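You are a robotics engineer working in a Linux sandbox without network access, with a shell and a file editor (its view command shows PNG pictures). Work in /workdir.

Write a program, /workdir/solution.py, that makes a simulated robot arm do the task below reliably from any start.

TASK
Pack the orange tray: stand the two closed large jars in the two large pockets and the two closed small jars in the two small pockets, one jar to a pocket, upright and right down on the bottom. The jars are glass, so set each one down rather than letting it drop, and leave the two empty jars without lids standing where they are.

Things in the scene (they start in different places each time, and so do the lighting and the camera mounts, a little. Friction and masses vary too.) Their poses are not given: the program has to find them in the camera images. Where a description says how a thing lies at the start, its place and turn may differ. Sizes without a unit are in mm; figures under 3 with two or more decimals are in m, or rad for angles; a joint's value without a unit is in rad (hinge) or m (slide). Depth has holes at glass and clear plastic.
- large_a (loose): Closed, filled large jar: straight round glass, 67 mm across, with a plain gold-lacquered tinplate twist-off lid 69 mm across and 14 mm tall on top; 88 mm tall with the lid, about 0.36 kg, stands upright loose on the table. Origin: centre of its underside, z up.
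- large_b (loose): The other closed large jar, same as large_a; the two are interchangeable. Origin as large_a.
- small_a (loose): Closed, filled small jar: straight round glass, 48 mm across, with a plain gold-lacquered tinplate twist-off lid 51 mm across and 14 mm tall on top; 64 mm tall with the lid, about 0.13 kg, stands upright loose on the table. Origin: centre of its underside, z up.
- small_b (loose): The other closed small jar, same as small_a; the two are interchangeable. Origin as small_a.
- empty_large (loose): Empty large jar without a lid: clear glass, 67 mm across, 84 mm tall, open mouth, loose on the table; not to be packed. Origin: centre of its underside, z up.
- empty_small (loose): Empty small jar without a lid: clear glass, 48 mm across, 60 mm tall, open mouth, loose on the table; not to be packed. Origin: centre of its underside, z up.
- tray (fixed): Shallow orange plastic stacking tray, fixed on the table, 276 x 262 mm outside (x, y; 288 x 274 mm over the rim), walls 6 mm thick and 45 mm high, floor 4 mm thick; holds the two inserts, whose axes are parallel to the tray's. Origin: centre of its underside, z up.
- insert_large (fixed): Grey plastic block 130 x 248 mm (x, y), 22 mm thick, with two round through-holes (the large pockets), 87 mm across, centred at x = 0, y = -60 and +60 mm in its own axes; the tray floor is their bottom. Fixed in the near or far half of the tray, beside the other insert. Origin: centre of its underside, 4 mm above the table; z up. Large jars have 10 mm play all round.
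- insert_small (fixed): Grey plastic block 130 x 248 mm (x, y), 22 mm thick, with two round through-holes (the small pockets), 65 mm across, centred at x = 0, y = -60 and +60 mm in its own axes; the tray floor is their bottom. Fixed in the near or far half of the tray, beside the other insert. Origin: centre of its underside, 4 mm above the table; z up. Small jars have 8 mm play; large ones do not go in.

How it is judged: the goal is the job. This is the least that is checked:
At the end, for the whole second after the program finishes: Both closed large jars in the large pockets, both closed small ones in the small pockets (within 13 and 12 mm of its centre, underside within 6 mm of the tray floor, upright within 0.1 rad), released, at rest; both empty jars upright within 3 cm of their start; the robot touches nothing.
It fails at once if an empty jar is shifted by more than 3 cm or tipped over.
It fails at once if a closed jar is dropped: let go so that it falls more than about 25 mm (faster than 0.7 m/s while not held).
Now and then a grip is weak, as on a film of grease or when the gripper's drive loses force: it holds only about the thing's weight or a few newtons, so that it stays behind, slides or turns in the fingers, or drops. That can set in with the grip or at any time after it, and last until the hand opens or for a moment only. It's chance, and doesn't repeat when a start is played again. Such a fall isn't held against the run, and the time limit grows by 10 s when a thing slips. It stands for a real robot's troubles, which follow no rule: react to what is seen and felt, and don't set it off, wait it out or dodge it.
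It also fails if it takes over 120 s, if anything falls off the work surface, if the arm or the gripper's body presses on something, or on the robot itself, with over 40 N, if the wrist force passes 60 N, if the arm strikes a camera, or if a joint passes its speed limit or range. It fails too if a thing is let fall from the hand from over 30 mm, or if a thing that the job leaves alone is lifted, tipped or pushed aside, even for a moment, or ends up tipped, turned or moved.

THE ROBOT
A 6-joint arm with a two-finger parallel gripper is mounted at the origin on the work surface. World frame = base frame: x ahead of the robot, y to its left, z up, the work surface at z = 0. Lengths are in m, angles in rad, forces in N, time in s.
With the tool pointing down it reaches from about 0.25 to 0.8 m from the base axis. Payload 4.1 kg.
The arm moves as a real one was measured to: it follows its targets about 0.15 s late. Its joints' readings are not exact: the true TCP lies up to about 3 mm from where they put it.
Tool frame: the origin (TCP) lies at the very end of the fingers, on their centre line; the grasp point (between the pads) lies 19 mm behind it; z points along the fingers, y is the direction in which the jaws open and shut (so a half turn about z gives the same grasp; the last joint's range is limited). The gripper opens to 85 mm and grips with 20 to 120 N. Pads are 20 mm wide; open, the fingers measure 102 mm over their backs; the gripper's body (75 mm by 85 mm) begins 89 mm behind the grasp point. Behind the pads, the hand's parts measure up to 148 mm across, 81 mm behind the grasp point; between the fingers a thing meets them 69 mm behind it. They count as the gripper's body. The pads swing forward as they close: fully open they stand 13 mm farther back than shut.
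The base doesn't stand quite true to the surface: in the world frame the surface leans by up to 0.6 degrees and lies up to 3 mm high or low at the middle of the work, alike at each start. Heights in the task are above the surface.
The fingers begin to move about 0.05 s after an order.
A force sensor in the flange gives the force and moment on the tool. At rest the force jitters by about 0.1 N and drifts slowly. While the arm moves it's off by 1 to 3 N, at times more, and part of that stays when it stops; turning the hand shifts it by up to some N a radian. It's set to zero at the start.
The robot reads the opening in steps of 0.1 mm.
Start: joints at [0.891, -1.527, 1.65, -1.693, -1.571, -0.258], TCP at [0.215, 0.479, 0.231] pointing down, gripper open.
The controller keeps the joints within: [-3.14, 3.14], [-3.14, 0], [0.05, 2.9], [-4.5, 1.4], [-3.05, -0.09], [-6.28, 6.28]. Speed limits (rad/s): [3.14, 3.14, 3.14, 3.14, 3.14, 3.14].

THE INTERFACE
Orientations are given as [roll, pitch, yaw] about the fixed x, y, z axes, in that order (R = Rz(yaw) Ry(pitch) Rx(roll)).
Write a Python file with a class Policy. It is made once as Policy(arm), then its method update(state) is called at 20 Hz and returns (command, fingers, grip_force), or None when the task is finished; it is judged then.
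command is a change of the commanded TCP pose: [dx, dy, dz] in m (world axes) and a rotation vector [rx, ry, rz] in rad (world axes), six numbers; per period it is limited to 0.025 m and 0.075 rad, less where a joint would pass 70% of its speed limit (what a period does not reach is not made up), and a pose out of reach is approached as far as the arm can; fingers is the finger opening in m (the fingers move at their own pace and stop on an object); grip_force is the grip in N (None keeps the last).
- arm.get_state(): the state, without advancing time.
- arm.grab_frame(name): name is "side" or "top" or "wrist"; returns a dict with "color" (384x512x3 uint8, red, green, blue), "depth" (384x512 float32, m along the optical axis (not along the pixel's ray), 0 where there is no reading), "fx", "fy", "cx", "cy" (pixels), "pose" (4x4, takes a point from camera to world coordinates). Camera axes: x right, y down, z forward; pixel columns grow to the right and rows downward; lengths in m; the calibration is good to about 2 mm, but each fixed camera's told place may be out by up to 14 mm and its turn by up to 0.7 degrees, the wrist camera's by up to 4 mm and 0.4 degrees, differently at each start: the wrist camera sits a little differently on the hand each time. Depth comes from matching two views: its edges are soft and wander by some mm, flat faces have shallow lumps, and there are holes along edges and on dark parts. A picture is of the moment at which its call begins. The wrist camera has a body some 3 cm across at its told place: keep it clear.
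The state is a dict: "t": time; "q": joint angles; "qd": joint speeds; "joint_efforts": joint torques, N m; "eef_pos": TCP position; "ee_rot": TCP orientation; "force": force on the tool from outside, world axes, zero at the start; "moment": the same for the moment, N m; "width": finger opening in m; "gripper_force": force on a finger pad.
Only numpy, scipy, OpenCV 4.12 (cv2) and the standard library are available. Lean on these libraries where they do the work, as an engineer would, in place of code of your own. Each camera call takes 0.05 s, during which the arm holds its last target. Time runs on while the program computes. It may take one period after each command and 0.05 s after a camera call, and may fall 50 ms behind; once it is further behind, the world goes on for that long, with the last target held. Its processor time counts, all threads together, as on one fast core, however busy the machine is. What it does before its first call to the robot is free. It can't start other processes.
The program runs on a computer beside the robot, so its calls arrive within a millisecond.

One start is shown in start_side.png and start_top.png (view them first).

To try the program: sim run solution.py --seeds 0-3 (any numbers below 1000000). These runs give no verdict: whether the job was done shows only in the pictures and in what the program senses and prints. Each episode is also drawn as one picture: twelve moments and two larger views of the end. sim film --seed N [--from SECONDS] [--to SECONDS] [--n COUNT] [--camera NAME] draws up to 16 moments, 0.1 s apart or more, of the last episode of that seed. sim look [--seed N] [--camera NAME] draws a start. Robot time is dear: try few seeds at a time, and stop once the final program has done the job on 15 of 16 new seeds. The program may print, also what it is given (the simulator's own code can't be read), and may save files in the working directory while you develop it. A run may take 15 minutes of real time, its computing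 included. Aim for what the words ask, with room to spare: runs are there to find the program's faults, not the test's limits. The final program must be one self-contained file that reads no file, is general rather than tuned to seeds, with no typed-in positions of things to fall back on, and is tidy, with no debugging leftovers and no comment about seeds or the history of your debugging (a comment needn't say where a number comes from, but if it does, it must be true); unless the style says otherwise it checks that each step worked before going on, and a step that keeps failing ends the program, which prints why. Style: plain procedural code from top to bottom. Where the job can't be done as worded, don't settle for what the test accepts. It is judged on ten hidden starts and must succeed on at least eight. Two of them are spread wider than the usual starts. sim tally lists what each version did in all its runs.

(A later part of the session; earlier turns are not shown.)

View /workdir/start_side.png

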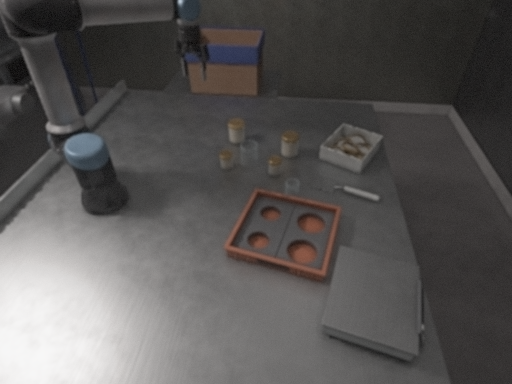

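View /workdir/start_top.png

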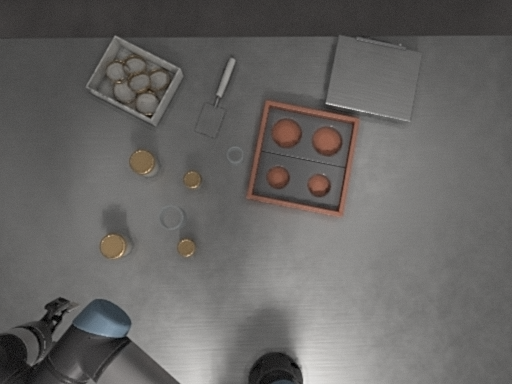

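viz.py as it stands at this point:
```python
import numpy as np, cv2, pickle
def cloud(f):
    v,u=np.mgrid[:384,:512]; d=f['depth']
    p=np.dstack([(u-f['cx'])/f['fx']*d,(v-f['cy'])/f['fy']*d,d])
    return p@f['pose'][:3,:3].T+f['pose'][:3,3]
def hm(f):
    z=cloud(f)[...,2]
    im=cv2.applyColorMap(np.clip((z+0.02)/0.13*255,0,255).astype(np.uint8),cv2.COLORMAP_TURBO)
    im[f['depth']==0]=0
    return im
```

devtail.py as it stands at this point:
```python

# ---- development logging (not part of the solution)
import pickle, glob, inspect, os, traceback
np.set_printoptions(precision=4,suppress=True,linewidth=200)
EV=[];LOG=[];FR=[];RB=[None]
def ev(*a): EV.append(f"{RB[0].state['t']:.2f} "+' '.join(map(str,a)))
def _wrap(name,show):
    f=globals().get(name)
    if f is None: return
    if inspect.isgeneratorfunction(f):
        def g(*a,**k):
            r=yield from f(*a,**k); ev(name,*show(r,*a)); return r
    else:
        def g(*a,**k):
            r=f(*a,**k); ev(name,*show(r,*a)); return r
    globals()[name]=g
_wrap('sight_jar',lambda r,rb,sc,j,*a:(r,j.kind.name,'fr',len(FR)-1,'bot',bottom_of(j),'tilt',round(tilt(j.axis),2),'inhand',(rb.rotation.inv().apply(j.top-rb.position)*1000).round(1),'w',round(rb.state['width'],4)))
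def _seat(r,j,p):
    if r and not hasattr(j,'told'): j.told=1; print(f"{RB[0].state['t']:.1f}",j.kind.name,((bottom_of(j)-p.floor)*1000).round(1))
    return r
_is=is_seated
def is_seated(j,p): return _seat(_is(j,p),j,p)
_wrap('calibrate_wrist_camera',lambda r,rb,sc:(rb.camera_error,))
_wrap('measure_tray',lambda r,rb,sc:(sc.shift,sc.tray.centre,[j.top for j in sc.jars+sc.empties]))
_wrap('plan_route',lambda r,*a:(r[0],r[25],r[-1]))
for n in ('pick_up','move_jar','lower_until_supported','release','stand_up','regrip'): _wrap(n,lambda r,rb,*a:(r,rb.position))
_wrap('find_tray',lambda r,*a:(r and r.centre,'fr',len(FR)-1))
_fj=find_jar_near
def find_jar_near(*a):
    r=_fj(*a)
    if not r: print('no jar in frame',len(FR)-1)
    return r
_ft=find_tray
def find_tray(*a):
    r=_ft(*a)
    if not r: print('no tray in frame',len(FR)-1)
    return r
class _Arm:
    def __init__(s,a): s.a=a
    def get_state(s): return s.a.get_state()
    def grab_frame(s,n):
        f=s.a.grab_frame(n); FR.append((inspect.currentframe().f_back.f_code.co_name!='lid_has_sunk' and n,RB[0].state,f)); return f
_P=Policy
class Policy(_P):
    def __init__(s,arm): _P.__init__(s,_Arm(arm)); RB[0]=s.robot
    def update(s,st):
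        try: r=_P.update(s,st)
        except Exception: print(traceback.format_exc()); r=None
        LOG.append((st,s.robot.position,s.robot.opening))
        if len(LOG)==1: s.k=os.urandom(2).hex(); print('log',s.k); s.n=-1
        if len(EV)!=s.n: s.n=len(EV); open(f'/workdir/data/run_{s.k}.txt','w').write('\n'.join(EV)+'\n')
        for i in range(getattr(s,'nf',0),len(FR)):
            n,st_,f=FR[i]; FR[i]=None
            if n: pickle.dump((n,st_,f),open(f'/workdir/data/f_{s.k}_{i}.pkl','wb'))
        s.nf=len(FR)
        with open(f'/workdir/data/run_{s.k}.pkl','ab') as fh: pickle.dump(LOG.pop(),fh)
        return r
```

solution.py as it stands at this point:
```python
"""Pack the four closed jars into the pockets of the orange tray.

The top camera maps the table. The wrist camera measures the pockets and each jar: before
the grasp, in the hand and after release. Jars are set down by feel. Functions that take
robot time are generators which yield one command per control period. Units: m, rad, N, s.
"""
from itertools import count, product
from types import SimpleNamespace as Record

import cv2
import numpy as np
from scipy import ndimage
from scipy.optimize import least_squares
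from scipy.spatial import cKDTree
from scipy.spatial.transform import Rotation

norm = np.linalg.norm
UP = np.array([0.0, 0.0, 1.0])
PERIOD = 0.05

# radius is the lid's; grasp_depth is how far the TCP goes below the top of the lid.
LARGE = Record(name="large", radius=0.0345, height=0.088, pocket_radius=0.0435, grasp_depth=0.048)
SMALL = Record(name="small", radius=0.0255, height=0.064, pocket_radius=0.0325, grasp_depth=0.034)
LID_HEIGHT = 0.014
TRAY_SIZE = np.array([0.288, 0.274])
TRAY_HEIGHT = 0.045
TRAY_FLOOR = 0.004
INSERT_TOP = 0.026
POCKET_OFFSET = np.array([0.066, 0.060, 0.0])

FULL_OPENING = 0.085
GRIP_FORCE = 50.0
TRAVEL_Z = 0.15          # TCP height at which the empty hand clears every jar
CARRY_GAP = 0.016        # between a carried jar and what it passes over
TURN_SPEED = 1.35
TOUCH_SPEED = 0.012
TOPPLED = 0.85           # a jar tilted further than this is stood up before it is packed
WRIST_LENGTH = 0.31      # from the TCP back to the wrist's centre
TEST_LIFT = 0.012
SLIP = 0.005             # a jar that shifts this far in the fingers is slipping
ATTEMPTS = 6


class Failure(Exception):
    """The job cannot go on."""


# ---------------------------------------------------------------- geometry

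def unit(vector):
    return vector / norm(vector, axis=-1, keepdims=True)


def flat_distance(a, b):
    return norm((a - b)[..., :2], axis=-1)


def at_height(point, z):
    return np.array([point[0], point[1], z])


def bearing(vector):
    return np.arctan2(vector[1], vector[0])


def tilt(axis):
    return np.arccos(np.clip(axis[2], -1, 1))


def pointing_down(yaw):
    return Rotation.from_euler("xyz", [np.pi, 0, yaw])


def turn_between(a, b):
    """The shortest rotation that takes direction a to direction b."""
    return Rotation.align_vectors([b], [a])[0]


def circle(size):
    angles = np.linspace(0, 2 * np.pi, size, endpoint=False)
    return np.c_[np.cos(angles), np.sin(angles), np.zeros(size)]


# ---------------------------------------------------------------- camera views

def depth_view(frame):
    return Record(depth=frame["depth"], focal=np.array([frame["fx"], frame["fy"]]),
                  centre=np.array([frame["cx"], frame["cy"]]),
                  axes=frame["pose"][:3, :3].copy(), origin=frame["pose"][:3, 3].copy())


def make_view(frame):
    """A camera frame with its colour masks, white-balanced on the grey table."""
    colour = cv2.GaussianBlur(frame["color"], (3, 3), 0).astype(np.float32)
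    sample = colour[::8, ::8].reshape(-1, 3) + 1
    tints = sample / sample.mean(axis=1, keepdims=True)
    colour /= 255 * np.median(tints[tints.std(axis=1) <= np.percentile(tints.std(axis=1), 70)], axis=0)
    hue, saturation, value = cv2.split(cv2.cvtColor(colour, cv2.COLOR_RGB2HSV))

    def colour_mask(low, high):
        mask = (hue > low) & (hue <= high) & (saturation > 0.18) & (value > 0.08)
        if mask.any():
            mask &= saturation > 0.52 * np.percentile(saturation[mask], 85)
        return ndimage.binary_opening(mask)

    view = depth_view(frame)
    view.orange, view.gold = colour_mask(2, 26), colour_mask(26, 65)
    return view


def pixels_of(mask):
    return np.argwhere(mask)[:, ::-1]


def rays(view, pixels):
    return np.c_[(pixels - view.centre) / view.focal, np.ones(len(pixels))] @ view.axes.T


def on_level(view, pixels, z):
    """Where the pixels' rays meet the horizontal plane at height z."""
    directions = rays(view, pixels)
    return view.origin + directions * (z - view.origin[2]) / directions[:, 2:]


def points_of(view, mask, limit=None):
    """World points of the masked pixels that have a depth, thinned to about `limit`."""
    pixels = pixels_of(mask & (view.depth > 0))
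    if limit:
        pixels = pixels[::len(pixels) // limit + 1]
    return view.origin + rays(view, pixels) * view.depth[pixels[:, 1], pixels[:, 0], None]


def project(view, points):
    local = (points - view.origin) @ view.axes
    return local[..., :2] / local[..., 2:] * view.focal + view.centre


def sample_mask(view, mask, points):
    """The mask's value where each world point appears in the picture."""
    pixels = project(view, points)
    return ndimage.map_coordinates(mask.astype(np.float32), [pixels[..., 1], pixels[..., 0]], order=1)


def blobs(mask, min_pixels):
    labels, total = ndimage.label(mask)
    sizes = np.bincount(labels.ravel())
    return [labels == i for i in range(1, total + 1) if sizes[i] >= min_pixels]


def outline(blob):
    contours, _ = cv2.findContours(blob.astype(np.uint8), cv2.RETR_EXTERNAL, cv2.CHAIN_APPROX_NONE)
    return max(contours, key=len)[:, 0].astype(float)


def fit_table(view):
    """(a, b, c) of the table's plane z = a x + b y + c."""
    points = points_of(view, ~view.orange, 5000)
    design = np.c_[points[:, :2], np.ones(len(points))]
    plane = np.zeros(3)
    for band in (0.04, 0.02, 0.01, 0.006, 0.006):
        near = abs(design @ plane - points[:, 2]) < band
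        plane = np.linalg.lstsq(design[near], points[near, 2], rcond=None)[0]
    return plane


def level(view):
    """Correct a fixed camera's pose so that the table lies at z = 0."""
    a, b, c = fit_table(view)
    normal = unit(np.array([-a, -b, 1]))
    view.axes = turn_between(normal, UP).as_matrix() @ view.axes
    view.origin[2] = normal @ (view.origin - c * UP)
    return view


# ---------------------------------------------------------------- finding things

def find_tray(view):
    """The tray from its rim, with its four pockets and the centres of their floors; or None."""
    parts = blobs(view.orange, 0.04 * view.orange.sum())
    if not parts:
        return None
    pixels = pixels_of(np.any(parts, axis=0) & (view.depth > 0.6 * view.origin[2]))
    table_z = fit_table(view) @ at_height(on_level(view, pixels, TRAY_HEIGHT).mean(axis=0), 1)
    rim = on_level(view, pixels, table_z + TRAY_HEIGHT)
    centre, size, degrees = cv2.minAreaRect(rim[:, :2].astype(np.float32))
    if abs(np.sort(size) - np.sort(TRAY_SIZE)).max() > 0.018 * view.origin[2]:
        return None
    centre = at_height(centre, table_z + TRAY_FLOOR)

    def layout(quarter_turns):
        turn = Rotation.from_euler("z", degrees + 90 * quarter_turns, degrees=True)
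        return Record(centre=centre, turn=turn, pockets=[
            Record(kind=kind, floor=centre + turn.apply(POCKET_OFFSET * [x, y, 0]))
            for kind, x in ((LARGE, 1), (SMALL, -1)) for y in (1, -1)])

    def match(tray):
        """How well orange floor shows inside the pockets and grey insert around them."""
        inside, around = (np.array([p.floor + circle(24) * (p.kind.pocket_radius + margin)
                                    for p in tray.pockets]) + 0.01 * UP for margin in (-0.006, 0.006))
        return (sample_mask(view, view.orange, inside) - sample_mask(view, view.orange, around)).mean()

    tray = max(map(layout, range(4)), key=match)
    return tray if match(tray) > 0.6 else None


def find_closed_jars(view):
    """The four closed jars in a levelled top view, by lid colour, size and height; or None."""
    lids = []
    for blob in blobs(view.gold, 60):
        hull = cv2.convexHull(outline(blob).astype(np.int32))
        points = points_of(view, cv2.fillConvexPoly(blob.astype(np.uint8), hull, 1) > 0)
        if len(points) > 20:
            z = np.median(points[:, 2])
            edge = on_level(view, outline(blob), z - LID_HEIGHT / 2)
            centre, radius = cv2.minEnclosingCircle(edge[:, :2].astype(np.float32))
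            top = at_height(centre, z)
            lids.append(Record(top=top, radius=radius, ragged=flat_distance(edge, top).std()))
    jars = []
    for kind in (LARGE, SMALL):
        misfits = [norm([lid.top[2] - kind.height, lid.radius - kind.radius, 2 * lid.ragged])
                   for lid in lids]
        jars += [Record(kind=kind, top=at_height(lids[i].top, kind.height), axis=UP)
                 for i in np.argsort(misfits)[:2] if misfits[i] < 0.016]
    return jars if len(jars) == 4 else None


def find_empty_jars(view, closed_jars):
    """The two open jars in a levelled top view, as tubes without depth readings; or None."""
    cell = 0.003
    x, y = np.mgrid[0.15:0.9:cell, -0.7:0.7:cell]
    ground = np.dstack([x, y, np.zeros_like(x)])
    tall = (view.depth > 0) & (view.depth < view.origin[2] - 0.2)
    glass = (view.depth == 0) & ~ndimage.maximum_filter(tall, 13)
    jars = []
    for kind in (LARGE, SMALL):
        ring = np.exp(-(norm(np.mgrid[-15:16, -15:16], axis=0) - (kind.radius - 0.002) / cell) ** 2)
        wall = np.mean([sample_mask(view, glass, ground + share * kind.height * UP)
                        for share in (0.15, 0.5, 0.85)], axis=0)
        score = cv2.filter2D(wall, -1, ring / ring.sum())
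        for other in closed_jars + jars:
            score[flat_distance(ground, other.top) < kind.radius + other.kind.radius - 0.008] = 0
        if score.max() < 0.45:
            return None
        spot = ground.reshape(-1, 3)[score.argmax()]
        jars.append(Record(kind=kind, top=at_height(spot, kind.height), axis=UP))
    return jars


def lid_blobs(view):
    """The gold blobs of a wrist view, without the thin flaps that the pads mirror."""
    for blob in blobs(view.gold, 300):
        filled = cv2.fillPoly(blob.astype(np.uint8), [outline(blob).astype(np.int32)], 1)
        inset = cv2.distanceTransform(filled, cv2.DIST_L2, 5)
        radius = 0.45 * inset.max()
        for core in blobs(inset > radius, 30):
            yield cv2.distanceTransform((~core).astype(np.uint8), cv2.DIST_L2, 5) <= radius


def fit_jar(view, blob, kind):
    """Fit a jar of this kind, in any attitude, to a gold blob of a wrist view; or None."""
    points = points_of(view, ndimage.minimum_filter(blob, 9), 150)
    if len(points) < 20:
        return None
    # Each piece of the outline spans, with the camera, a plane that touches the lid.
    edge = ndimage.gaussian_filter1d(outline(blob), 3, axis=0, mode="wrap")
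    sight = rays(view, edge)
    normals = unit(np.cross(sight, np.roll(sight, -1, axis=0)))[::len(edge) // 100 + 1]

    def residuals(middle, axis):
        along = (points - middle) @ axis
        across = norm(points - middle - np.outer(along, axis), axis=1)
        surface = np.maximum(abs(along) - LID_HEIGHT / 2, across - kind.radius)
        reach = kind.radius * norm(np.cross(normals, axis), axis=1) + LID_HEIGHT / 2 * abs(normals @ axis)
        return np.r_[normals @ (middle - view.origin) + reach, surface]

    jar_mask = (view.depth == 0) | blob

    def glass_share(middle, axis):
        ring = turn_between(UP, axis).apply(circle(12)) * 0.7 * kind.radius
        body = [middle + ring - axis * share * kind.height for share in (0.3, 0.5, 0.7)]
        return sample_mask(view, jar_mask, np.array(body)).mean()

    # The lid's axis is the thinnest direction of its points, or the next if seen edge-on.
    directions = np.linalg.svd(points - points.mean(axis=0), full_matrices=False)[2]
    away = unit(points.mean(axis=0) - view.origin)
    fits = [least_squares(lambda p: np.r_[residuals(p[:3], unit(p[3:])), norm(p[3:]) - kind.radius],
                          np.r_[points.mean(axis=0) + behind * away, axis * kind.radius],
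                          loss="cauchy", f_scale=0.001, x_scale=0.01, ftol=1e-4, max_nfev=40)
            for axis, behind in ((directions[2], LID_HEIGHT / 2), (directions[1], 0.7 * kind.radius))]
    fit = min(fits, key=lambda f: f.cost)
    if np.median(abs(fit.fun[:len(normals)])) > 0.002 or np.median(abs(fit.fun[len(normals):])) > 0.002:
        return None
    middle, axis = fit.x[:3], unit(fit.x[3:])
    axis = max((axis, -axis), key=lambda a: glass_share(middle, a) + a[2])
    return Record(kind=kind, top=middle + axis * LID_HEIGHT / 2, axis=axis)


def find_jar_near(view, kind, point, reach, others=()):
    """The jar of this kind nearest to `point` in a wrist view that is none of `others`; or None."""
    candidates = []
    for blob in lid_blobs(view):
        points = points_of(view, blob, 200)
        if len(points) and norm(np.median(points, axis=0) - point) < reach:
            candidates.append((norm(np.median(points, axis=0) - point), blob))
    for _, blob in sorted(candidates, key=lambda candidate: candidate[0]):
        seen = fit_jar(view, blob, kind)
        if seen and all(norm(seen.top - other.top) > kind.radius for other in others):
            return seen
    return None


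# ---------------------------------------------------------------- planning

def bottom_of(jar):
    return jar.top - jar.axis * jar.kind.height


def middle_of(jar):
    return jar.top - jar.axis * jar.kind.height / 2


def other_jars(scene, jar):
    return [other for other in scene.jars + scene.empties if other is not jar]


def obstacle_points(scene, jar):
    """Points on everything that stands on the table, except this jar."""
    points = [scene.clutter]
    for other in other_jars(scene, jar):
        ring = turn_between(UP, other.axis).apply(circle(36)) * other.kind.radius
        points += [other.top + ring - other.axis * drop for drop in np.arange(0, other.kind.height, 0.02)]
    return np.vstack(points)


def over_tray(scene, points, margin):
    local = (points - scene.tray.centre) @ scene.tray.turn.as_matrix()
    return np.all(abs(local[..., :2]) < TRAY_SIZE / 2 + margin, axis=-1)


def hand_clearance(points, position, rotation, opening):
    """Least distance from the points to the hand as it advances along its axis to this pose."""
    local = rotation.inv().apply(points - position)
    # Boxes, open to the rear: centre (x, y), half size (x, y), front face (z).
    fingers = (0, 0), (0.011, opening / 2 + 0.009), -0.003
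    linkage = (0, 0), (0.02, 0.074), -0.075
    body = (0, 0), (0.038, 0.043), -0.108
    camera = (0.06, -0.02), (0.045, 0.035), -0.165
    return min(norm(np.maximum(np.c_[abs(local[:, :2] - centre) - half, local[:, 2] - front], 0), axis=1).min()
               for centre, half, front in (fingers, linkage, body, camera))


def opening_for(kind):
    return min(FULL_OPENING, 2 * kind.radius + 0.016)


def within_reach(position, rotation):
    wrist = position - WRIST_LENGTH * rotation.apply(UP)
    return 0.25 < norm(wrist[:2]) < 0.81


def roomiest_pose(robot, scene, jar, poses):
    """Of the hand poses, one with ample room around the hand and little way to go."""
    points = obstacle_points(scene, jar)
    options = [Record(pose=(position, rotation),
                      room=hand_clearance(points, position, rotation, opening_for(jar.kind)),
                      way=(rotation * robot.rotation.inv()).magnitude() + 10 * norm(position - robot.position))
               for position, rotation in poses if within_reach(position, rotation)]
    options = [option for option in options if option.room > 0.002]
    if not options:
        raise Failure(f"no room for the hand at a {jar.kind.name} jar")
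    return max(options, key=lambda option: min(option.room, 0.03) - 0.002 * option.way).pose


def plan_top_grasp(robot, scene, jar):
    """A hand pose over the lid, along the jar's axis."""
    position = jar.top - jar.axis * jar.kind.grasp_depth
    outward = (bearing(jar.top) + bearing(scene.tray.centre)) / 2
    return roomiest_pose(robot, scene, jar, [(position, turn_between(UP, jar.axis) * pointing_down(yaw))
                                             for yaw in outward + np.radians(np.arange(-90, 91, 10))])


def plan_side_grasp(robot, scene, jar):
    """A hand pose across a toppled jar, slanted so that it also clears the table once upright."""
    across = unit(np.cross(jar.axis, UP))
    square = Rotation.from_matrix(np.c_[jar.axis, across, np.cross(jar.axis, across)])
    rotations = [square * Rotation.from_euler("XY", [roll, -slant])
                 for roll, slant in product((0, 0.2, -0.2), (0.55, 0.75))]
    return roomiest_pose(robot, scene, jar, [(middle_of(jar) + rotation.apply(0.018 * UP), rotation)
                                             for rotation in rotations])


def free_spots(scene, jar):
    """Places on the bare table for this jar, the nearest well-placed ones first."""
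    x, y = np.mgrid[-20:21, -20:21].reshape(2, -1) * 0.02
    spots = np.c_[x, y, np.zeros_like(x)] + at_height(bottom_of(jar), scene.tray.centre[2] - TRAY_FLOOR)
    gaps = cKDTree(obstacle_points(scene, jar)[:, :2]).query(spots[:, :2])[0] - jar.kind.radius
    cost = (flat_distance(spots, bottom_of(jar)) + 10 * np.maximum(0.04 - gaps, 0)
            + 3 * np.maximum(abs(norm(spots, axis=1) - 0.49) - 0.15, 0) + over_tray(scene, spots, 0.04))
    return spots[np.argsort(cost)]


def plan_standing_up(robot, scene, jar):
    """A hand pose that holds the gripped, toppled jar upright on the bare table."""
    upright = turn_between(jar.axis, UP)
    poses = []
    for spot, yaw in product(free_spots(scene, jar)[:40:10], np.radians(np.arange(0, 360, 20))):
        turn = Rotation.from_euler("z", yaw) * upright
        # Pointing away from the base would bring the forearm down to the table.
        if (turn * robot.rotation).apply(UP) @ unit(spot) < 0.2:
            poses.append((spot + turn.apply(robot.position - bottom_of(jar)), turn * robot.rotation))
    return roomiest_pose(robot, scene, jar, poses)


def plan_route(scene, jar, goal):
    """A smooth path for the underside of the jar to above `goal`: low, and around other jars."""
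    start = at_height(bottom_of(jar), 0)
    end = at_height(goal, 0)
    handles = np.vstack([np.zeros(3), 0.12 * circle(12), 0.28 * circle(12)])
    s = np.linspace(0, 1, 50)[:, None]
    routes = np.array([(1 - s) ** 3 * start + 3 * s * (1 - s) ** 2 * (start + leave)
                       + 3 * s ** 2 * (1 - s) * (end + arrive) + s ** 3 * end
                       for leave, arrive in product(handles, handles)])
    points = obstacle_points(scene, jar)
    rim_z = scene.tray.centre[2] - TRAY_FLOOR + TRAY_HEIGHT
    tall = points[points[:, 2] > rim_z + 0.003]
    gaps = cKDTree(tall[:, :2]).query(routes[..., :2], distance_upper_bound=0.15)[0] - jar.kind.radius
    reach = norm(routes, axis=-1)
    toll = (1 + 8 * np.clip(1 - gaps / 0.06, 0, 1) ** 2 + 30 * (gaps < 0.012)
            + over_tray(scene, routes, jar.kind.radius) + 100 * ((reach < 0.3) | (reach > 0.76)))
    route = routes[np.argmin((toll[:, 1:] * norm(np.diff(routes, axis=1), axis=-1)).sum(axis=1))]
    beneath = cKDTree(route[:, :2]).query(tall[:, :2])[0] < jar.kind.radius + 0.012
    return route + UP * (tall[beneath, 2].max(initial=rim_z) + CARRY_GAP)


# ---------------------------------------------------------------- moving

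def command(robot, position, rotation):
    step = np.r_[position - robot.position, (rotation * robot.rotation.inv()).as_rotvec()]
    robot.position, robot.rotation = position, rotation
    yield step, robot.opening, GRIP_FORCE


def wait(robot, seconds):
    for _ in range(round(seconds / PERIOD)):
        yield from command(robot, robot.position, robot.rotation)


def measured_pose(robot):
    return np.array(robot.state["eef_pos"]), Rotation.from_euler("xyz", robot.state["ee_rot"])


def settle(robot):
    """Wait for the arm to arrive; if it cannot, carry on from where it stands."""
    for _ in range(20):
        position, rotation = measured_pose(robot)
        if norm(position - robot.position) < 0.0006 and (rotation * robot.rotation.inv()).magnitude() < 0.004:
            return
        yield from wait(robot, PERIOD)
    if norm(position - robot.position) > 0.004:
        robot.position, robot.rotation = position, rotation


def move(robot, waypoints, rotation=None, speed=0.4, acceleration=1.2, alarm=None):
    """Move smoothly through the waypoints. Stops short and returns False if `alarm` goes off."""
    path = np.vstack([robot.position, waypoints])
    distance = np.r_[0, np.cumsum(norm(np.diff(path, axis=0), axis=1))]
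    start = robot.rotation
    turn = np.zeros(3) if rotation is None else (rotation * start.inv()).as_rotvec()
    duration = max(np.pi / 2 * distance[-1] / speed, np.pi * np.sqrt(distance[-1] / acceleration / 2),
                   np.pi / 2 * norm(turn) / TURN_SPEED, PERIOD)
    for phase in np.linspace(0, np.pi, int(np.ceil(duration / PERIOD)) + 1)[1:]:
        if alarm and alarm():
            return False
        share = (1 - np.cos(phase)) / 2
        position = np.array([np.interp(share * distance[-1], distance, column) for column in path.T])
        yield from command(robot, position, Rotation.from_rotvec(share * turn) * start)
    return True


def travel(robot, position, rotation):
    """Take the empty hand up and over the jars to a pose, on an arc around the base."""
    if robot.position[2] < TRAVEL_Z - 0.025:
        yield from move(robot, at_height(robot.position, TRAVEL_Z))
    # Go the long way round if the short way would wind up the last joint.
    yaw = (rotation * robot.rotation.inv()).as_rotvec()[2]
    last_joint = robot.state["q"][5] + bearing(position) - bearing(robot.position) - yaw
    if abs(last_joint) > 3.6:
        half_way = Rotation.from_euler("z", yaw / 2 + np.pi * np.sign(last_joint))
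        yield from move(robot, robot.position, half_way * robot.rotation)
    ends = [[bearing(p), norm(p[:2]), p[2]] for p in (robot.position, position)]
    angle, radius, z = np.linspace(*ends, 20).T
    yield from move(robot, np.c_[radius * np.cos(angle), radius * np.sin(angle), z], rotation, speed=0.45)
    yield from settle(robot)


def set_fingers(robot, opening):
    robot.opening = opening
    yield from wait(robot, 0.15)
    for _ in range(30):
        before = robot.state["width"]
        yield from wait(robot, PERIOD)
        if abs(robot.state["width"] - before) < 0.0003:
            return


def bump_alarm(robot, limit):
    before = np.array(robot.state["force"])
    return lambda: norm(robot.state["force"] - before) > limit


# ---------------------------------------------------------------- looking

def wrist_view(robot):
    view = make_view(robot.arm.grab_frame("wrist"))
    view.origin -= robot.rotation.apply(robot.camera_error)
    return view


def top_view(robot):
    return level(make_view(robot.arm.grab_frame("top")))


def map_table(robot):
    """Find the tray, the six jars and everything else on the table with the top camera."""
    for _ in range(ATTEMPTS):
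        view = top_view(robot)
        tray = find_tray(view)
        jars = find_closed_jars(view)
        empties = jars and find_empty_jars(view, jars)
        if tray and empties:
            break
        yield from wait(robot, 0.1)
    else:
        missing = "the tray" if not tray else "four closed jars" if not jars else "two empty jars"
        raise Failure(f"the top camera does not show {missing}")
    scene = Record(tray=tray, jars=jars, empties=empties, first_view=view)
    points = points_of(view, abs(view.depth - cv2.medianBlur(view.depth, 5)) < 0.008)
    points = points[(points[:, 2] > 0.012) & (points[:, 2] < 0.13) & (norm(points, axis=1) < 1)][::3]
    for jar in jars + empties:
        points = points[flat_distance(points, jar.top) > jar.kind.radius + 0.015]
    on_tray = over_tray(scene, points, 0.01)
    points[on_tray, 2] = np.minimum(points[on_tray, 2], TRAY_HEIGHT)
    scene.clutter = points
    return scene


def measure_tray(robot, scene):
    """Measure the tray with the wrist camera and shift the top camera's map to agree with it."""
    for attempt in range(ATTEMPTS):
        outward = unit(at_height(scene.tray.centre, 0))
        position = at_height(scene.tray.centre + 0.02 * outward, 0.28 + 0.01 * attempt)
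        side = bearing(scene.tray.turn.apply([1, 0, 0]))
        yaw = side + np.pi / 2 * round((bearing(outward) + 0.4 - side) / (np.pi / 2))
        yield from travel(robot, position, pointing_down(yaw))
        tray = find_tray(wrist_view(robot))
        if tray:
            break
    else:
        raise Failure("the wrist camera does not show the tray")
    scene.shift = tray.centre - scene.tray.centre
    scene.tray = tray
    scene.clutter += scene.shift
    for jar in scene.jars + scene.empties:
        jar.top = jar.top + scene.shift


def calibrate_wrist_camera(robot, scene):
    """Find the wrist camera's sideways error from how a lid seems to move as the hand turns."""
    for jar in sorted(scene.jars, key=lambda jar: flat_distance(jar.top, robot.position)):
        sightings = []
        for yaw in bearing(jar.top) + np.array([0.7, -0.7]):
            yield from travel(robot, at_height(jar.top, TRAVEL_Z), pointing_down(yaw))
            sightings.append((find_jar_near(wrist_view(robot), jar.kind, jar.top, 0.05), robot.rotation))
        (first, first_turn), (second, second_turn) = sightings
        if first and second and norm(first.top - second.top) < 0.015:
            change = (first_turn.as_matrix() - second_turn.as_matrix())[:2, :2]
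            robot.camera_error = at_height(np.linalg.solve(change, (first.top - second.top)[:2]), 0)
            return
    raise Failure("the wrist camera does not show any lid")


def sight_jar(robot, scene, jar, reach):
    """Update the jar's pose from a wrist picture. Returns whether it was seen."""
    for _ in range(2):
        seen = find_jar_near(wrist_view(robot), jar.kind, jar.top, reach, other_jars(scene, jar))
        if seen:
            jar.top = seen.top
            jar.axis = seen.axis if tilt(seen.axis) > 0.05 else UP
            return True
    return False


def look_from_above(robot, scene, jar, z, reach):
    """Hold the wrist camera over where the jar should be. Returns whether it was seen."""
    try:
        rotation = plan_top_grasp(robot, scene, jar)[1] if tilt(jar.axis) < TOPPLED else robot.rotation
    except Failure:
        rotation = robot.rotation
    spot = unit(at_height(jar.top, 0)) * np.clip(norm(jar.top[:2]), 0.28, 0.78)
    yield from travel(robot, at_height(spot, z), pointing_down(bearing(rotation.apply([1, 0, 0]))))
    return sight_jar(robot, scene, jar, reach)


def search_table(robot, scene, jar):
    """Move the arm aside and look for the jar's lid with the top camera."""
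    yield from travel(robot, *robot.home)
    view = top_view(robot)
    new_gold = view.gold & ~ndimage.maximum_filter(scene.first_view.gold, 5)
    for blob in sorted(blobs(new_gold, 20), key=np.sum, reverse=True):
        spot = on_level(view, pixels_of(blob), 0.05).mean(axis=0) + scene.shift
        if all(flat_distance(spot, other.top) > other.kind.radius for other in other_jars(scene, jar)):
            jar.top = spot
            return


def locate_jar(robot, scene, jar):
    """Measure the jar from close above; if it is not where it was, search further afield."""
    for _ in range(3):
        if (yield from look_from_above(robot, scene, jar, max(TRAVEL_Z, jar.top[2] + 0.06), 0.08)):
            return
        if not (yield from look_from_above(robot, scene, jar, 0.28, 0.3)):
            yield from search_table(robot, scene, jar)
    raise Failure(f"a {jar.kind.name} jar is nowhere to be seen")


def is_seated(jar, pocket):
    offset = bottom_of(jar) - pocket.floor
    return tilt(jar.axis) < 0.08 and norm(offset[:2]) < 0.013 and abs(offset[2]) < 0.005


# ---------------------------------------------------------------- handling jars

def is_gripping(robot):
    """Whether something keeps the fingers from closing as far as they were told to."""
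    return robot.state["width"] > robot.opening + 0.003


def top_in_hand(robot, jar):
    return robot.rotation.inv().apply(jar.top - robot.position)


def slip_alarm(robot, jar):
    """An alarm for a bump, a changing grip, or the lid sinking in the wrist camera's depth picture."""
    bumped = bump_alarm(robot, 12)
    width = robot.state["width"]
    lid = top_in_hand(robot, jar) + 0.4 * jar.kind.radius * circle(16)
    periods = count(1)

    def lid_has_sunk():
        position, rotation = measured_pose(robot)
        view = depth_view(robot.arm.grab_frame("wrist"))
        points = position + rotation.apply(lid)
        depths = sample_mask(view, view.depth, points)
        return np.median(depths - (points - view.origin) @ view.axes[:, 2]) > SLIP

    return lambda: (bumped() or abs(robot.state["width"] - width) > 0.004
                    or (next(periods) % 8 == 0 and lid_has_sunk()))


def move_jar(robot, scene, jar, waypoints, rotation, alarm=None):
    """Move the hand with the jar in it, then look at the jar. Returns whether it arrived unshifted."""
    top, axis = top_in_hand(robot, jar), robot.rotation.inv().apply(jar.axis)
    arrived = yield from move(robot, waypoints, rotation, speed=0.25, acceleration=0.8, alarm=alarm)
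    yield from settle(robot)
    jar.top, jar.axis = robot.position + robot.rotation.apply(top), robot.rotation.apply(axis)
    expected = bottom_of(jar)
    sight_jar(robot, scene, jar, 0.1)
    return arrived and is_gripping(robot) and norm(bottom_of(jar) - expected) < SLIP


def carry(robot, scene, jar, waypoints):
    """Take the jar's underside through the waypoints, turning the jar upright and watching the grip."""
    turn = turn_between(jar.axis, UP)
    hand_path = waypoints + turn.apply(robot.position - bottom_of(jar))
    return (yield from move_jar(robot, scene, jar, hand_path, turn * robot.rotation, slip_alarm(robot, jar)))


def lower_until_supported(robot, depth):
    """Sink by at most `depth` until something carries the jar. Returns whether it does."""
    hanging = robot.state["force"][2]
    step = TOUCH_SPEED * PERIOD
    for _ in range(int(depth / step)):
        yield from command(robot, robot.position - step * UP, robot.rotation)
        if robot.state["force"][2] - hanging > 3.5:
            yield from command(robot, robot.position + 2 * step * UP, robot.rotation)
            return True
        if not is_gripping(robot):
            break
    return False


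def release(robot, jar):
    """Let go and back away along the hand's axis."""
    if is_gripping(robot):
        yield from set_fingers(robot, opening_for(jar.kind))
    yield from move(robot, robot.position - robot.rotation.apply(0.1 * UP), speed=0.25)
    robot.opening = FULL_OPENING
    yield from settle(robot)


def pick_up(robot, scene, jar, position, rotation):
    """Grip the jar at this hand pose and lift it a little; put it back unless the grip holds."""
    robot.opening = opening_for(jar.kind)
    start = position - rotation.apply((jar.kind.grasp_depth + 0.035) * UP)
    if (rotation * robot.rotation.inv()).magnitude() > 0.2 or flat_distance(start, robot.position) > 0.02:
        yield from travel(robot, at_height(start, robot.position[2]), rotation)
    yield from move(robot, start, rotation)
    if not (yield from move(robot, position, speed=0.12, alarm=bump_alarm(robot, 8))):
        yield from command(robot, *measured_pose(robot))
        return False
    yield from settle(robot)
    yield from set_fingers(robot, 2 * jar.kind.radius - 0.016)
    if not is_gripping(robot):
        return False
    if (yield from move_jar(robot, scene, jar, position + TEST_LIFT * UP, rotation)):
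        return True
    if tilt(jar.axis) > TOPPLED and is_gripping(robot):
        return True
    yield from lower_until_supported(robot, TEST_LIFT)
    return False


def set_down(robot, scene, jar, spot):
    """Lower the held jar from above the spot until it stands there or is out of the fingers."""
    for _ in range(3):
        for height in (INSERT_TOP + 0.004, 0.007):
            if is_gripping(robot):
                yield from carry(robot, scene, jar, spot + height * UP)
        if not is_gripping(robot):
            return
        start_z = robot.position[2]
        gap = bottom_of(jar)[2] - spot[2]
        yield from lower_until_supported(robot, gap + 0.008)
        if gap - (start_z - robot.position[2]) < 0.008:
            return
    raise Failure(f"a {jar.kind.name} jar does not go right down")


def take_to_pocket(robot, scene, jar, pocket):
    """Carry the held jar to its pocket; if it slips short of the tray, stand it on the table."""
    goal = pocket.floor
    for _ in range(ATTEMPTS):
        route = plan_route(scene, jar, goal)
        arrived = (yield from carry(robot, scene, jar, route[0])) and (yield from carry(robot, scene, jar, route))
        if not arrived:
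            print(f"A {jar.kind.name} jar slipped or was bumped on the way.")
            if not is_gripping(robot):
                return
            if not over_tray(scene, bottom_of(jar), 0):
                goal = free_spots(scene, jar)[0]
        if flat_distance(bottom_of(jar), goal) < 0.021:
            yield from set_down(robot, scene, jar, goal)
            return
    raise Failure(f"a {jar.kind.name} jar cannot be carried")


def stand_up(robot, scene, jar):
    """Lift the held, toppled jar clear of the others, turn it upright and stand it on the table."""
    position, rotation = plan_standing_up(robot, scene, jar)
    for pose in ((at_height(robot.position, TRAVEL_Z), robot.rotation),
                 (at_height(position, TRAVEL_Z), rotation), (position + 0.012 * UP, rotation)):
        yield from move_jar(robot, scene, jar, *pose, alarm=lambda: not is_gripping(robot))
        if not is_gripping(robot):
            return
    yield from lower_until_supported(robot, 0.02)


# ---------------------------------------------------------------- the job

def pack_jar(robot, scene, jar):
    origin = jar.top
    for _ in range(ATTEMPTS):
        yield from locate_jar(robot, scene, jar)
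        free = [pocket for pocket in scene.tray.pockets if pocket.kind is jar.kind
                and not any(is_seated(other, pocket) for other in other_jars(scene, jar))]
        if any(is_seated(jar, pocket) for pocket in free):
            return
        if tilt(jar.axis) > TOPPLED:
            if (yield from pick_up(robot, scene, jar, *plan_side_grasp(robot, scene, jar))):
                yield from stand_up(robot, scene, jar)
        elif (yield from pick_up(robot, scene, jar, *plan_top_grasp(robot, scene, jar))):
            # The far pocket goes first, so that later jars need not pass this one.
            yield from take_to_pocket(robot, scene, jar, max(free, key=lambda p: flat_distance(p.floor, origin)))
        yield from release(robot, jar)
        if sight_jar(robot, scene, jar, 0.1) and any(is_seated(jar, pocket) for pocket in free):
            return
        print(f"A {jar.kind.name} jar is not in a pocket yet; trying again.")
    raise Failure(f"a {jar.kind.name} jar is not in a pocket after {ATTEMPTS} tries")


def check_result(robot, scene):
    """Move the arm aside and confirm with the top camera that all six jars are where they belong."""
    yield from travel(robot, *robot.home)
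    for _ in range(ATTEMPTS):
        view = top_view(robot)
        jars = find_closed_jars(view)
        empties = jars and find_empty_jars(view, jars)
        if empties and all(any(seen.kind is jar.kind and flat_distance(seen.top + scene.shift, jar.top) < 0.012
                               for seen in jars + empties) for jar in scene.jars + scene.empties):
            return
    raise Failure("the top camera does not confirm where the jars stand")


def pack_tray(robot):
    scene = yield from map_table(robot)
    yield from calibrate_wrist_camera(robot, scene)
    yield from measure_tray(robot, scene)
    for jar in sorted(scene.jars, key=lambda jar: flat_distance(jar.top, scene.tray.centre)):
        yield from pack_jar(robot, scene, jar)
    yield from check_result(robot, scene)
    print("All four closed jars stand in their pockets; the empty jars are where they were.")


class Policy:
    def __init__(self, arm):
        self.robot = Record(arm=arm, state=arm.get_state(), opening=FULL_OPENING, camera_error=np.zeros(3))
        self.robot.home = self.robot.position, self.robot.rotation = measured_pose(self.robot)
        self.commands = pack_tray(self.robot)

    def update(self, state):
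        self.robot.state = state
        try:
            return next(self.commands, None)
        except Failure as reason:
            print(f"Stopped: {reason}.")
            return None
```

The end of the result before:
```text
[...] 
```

```bash
cd /workdir; sed -i "s/if len(LOG)==1: s.k/if not hasattr(s,'k'): s.k/" devtail.py
awk '$1>57 && $1<68' data/run_f503.txt | cut -c1-150; rm data/run_*
cat > t3.py <<'E'
from solution import *
from viz import hm
import pickle,glob
bad=[];n=0
for p in sorted(glob.glob('data/f_*')):
    nm,s,f=pickle.load(open(p,'rb'))
    if nm!='wrist' or s['eef_pos'][2]>.2: continue
    v=make_view(f); n+=1
    pt=s['eef_pos']+.04*UP if s['gripper_force']>1 else at_height(s['eef_pos'],.076)
    r=[find_jar_near(v,k,pt,.05) for k in (LARGE,SMALL)]
    if sum(x is not None for x in r)!=1 or tilt((r[0] or r[1]).axis)>.045:
        print(p,[x and x.axis.round(2) for x in r]); c=f['color'][...,::-1]; g=c*v.gold[...,None]
        for b in lid_blobs(v): cv2.polylines(g,[outline(b).astype(np.int32)],True,(0,255,0))
        bad.append(np.vstack([c,g,hm(f)]))
print(n,len(bad))
if bad: cv2.imwrite('m.png',np.hstack(bad[:6]))
E
python3 t3.py
```

View /workdir/m.png

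```text
59.14 sight_jar True small fr 70 bot [0.3934 0.3689 0.0155] tilt 0.0 inhand [  3.3   1.8 -32.5] w 0.0481
59.14 move_jar True [0.3921 0.3653 0.0471]
59.14 pick_up True [0.3921 0.3653 0.0471]
59.14 plan_route [0.3934 0.3689 0.0655] [0.6749 0.1596 0.0655] [ 0.6364 -0.2173  0.0655]
60.09 sight_jar True small fr 72 bot [0.3884 0.3669 0.0656] tilt 0.0 inhand [  2.1  -3.4 -32.6] w 0.0481
60.09 move_jar False [0.3921 0.3653 0.097 ]
60.09 plan_route [0.3884 0.3669 0.0655] [0.3472 0.3566 0.0655] [0.3084 0.3469 0.0655]
60.19 sight_jar True small fr 73 bot [0.3933 0.3691 0.0659] tilt 0.0 inhand [  3.6   1.8 -33.1] w 0.0481
60.19 move_jar False [0.3921 0.3653 0.0968]
60.19 plan_route [0.3933 0.3691 0.0655] [0.4346 0.3691 0.0655] [0.4733 0.3691 0.0655]
60.34 sight_jar True small fr 74 bot [0.3932 0.3687 0.0657] tilt 0.0 inhand [  3.2   1.7 -33.4] w 0.0481
60.34 move_jar True [0.3921 0.3653 0.0963]
61.44 sight_jar True small fr 76 bot [0.4729 0.3693 0.0649] tilt 0.0 inhand [  3.5   1.3 -32.9] w 0.0481
61.44 move_jar True [0.4722 0.3657 0.0961]
62.19 sight_jar True small fr 78 bot [0.4736 0.3691 0.0351] tilt 0.0 inhand [  3.4   1.5 -33.5] w 0.0481
62.19 move_jar True [0.4726 0.3655 0.0656]
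62.84 sight_jar True small fr 80 bot [0.4686 0.3674 0.0116] tilt 0.0 inhand [  2.4  -3.5 -33.7] w 0.0481
62.84 move_jar False [0.4723 0.3655 0.0419]
63.64 lower_until_supported True [0.4723 0.3655 0.0347]
64.79 release None [0.4723 0.3655 0.1347]
64.79 sight_jar True small fr 81 bot [0.4718 0.3658 0.0048] tilt 0.0 inhand [ 0.4 -0.5 66. ] w 0.085
65.34 sight_jar True small fr 82 bot [0.4723 0.3657 0.0046] tilt 0.0 inhand [-0.2  0.5 81.4] w 0.085
67.74 sight_jar True small fr 84 bot [0.4737 0.3691 0.0154] tilt 0.0 inhand [  3.2   1.8 -32.8] w 0.0481
67.74 move_jar True [0.4723 0.3657 0.0466]
67.74 pick_up True [0.4723 0.3657 0.0466]
67.74 plan_route [0.4737 0.3691 0.0655] [0.7139 0.1597 0.0655] [ 0.6364 -0.2173  0.0655]
data/f_00f7_2.pkl [None, None]
data/f_9b44_83.pkl [None, None]
data/f_b4aa_2.pkl [None, None]
data/f_b6c1_9.pkl [None, None]
data/f_cda6_6.pkl [None, None]
76 5
```

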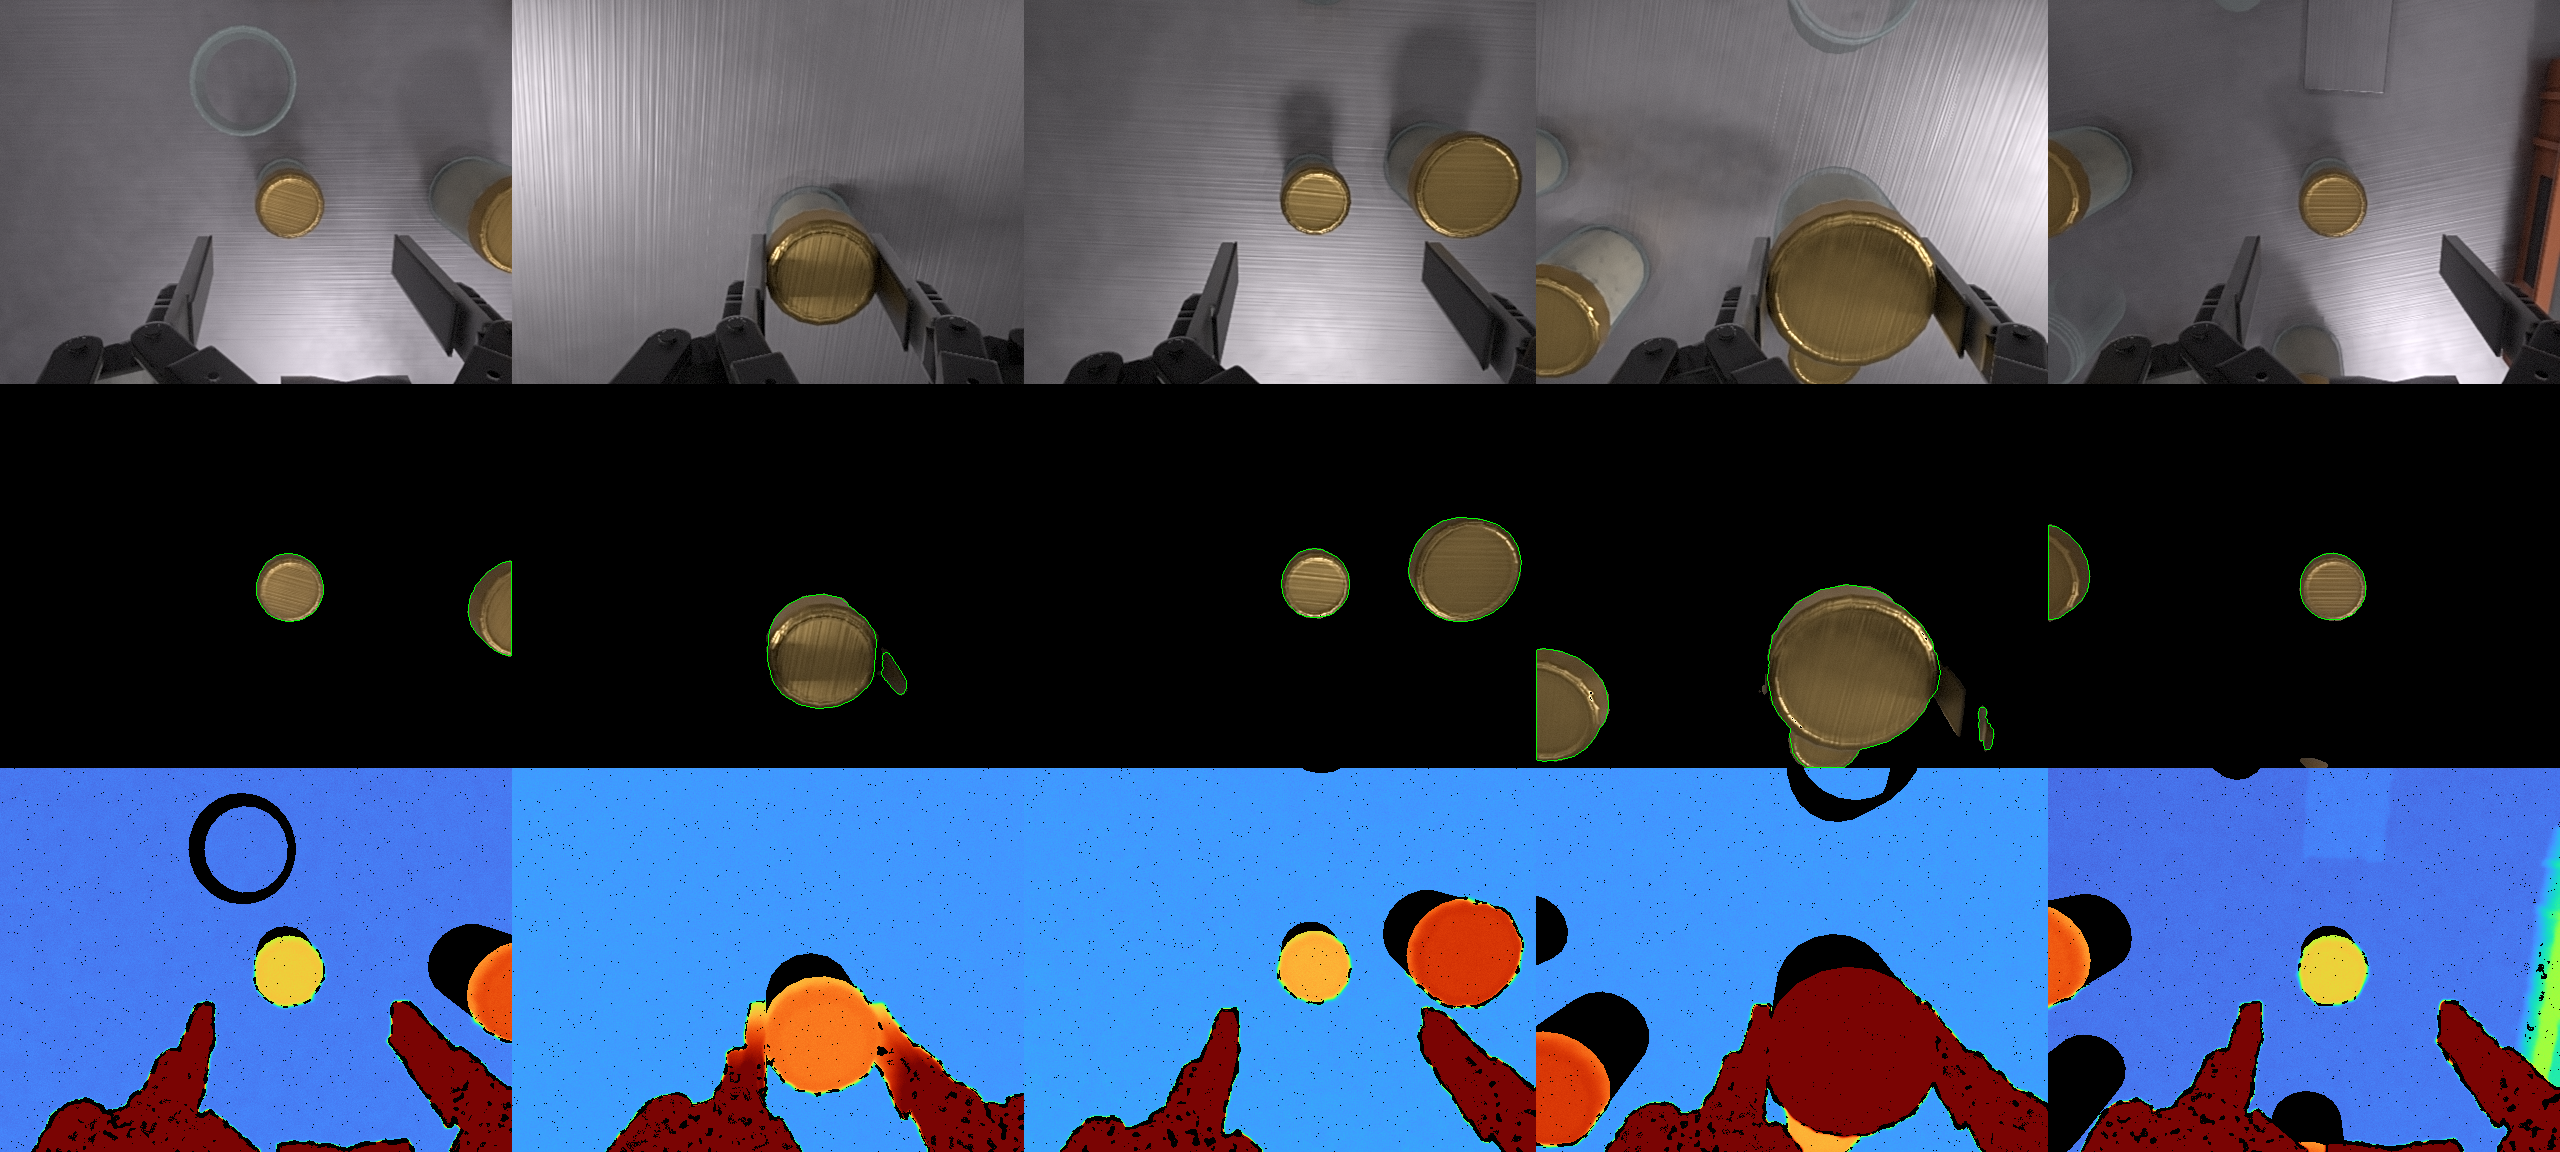

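```bash
cd /workdir; cat > ed.py <<'E'
s=open('solution.py').read()
def between(a,b,new):
    global s
    i=s.index(a); j=s.index(b,i); s=s[:i]+new+s[j:]
def rep(a,b):
    global s
    assert s.count(a)==1,(a,s.count(a)); s=s.replace(a,b)
def save():
    open('solution.py','w').write(s); open('dev.py','w').write(s+open('devtail.py').read())
E
python3 - <<'E'
from ed import *
between('def lid_blobs','def fit_jar','''def split_by_depth(view, blob):
    """The parts of a blob at different distances, as when one lid shows behind another."""
    holes = blob & (view.depth == 0)
    rest = blob & ~holes
    while rest.sum() > 250:
        layer = rest & (abs(view.depth - np.percentile(view.depth[rest], 50, method="nearest")) < 0.035)
        yield from blobs(layer | holes, 250)
        rest &= ~layer


def lid_blobs(view):
    """The lids in a wrist view, without the thin flaps of gold that the pads mirror."""
    for gold in blobs(view.gold, 250):
        for blob in split_by_depth(view, gold):
            filled = cv2.fillPoly(blob.astype(np.uint8), [outline(blob).astype(np.int32)], 1)
            inset = cv2.distanceTransform(filled, cv2.DIST_L2, 5)
            radius = 0.45 * inset.max()
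            for core in blobs(inset > radius, 30):
                yield cv2.distanceTransform((~core).astype(np.uint8), cv2.DIST_L2, 5) <= radius


''')
between('    def residuals(middle, axis)','    jar_mask =','''    def residuals(p):
        """p: the lid's middle, its axis, and by how much it looks wider than it is."""
        middle, axis, radius = p[:3], unit(p[3:6]), kind.radius + p[6]
        along = (points - middle) @ axis
        across = norm(points - middle - np.outer(along, axis), axis=1)
        surface = np.maximum(abs(along) - LID_HEIGHT / 2, across - radius)
        reach = radius * norm(np.cross(normals, axis), axis=1) + LID_HEIGHT / 2 * abs(normals @ axis)
        return np.r_[normals @ (middle - view.origin) + reach, surface, norm(p[3:6]) - kind.radius]

''')
between('    fits = [least_squares','    axis = max((axis','''    fits = [least_squares(residuals, np.r_[points.mean(axis=0) + behind * away, axis * kind.radius, 0],
                          loss="cauchy", f_scale=0.0012, x_scale=0.01, ftol=1e-4, max_nfev=40)
            for axis, behind in ((directions[2], LID_HEIGHT / 2), (directions[1], 0.7 * kind.radius))]
    fit = min(fits, key=lambda f: f.cost)
    misfit = max(np.median(part) for part in np.split(abs(fit.fun), [len(normals)]))
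    if misfit > 0.002 or not -0.005 < fit.x[6] < 0.003:
        return None
    middle, axis = fit.x[:3], unit(fit.x[3:6])
''')
save()
E
python3 t3.py; cat > t4.py <<'E'
import solution as S
from solution import *
import pickle,glob
np.set_printoptions(precision=1,suppress=True,linewidth=200)
ls=S.least_squares; R=[]
def l(*a,**k): r=ls(*a,**k); R.append(r); return r
S.least_squares=l
out={}
for p in sorted(glob.glob('data/f_*')):
    nm,s,f=pickle.load(open(p,'rb'))
    if nm!='wrist' or s['eef_pos'][2]>.2: continue
    v=make_view(f); h=s['gripper_force']>1
    pt=s['eef_pos']+.04*UP if h else at_height(s['eef_pos'],.076)
    for k in (LARGE,SMALL):
        r=find_jar_near(v,k,pt,.05)
        if r:
            b=min(R[-2:],key=lambda f:f.cost)
            out.setdefault((round(f['fx']),k.name,h),[]).append(np.r_[Rotation.from_euler('xyz',s['ee_rot']).inv().apply(r.top-s['eef_pos']),b.x[6],np.median(abs(b.fun)),tilt(r.axis)]*1000)
for k,v in sorted(out.items()): print(k,np.mean(v,0),np.std(v,0))
E
python3 t4.py
```

```text
76 0
(408, 'large', False) [ 1.4 -1.8 53.5 -2.7  0.4 12.4] [ 3.3  2.9 10.1  0.8  0.1  3.8]
(408, 'large', True) [  1.6  -0.8 -47.3  -1.7   0.4   8.1] [1.8 0.5 0.1 0.2 0.  4.3]
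(408, 'small', False) [-0.1 -1.7 78.1 -2.1  0.4 13.9] [2.9 2.7 9.5 0.3 0.1 7.1]
(408, 'small', True) [  2.9  -0.7 -33.4  -2.    0.4  16.2] [0.5 0.5 0.2 0.4 0.1 5.4]
```

```bash
cd /workdir; rm data/f_*; python3 - <<'E'
from ed import *
rep('-0.005 < fit.x[6] < 0.003','-0.0065 < fit.x[6] < 0.003')
save()
E
cat > stage.py <<'E'

_ttp=take_to_pocket; _done={}
def take_to_pocket(robot, scene, jar, pocket):
    if hasattr(jar,'staged') or len(_done)>=2 or jar.kind.name in _done:
        return (yield from _ttp(robot, scene, jar, pocket))
    jar.staged=1; _done[jar.kind.name]=1
    rng=np.random.default_rng(int(abs(jar.top[0])*1e3))
    d=circle(16)[rng.integers(16)]
    if MODE=='edge':
        goal=pocket.floor+unit(scene.tray.centre-pocket.floor+.04*d)*jar.kind.pocket_radius*rng.uniform(.45,.9)+.025*UP
        r=plan_route(scene,jar,goal)
        for leg in (r[0],r,goal): yield from carry(robot,scene,jar,leg)
    else:
        sp=free_spots(scene,jar); g=cKDTree(obstacle_points(scene,jar)[:,:2]).query(sp[:,:2])[0]
        goal=sp[(g>.13)&(norm(sp,axis=1)>.36)][0]
        r=plan_route(scene,jar,goal)
        for leg in (r[0],r): yield from carry(robot,scene,jar,leg)
        t=Rotation.from_rotvec(robot.rotation.apply([0,1,0])*.8*rng.choice([-1,1]))
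        yield from move(robot,goal+UP*(jar.kind.radius*.72+.004)+t.apply(robot.position-bottom_of(jar)),t*robot.rotation)
        yield from settle(robot); jar.top=goal+UP*jar.kind.height
    print(f"{robot.state['t']:.1f} staged",MODE,jar.kind.name)
E
(cat dev.py stage.py; echo "MODE='edge'") > dev_e.py; (cat dev.py stage.py; echo "MODE='lie'") > dev_l.py
sim run dev_e.py --seeds 7-8 | head -80; sim run dev_l.py --seeds 9-10 | head -80
```

```text
seed 7: ran (88.57 s, 0.12 s of it while the program computed)
  peaks (forces smoothed over 0.04 s; joint_speed as a share of its limit): {'wrist_N': 18.57, 'joint_speed': 0.53}
  printed:
    log 552e
    14.3 staged edge large
    A large jar is not in a pocket yet; trying again.
    A large jar is not in a pocket yet; trying again.
    37.6 large [-0.3 -0.5 -1.9]
    A large jar is not in a pocket yet; trying again.
    A large jar is not in a pocket yet; trying again.
    A large jar is not in a pocket yet; trying again.
    A large jar is not in a pocket yet; trying again.
    A large jar is not in a pocket yet; trying again.
    74.9 large [ 0.2 -0.7 -2. ]
    85.2 staged edge small
    A small jar is not in a pocket yet; trying again.
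    Stopped: no room for the hand at a small jar.
seed 8: ran (92.95 s, 0.25 s of it while the program computed)
  peaks (forces smoothed over 0.04 s; joint_speed as a share of its limit): {'wrist_N': 16.45, 'joint_speed': 0.52}
  printed:
    log 28f1
    14.2 staged edge large
    A large jar is not in a pocket yet; trying again.
    A large jar is not in a pocket yet; trying again.
    A large jar is not in a pocket yet; trying again.
    44.3 large [-0.6 -0.2 -0.1]
    56.3 large [-0.1 -0.6  0.1]
    65.3 staged edge small
    A small jar is not in a pocket yet; trying again.
    74.2 small [-0.5  0.1 -0.6]
    88.4 small [ 0.  -0.2 -0.4]
    All four closed jars stand in their pockets; the empty jars are where they were.
seed 7 drawn, picture: /workdir/pics/film_16_7.png
seed 8 drawn, picture: /workdir/pics/film_16_8.png
2 run
seed 9: ran (109.68 s, 0.28 s of it while the program computed)
  peaks (forces smoothed over 0.04 s; joint_speed as a share of its limit): {'wrist_N': 19.21, 'joint_speed': 0.48}
  printed:
    log 088b
    12.9 staged lie large
    no jar in frame 11
    no jar in frame 12
    A large jar is not in a pocket yet; trying again.
    no jar in frame 13
    no jar in frame 14
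    no jar in frame 18
    A large jar is not in a pocket yet; trying again.
    A large jar is not in a pocket yet; trying again.
    40.4 large [-0.4 -0.9  0.2]
    48.1 staged lie small
    A small jar is not in a pocket yet; trying again.
    A small jar is not in a pocket yet; trying again.
    74.1 small [-0.5  0.3 -0.3]
    A large jar is not in a pocket yet; trying again.
    92.5 large [ 0.5 -0.1  0.4]
    105.3 small [ 0.  -0.4 -0.1]
    All four closed jars stand in their pockets; the empty jars are where they were.
seed 10: stopped at 140.01 s: out of time (140.01 s, 0.33 s of it while the program computed)
  peaks (forces smoothed over 0.04 s; joint_speed as a share of its limit): {'wrist_N': 18.06, 'joint_speed': 0.7}
  printed:
    log fe69
    13.8 staged lie large
    no jar in frame 10
    no jar in frame 11
    A large jar is not in a pocket yet; trying again.
    no jar in frame 12
    no jar in frame 13
    no jar in frame 14
    no jar in frame 15
    A large jar is not in a pocket yet; trying again.
    A large jar is not in a pocket yet; trying again.
    A large jar is not in a pocket yet; trying again.
    A large jar is not in a pocket yet; trying again.
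    90.5 large [ 1.6  2.  -1.6]
    102.5 staged lie small
    A small jar is not in a pocket yet; trying again.
    A small jar is not in a pocket yet; trying again.
seed 9 drawn, picture: /workdir/pics/film_18_9.png
seed 10 drawn, picture: /workdir/pics/film_18_10.png
2 run
```

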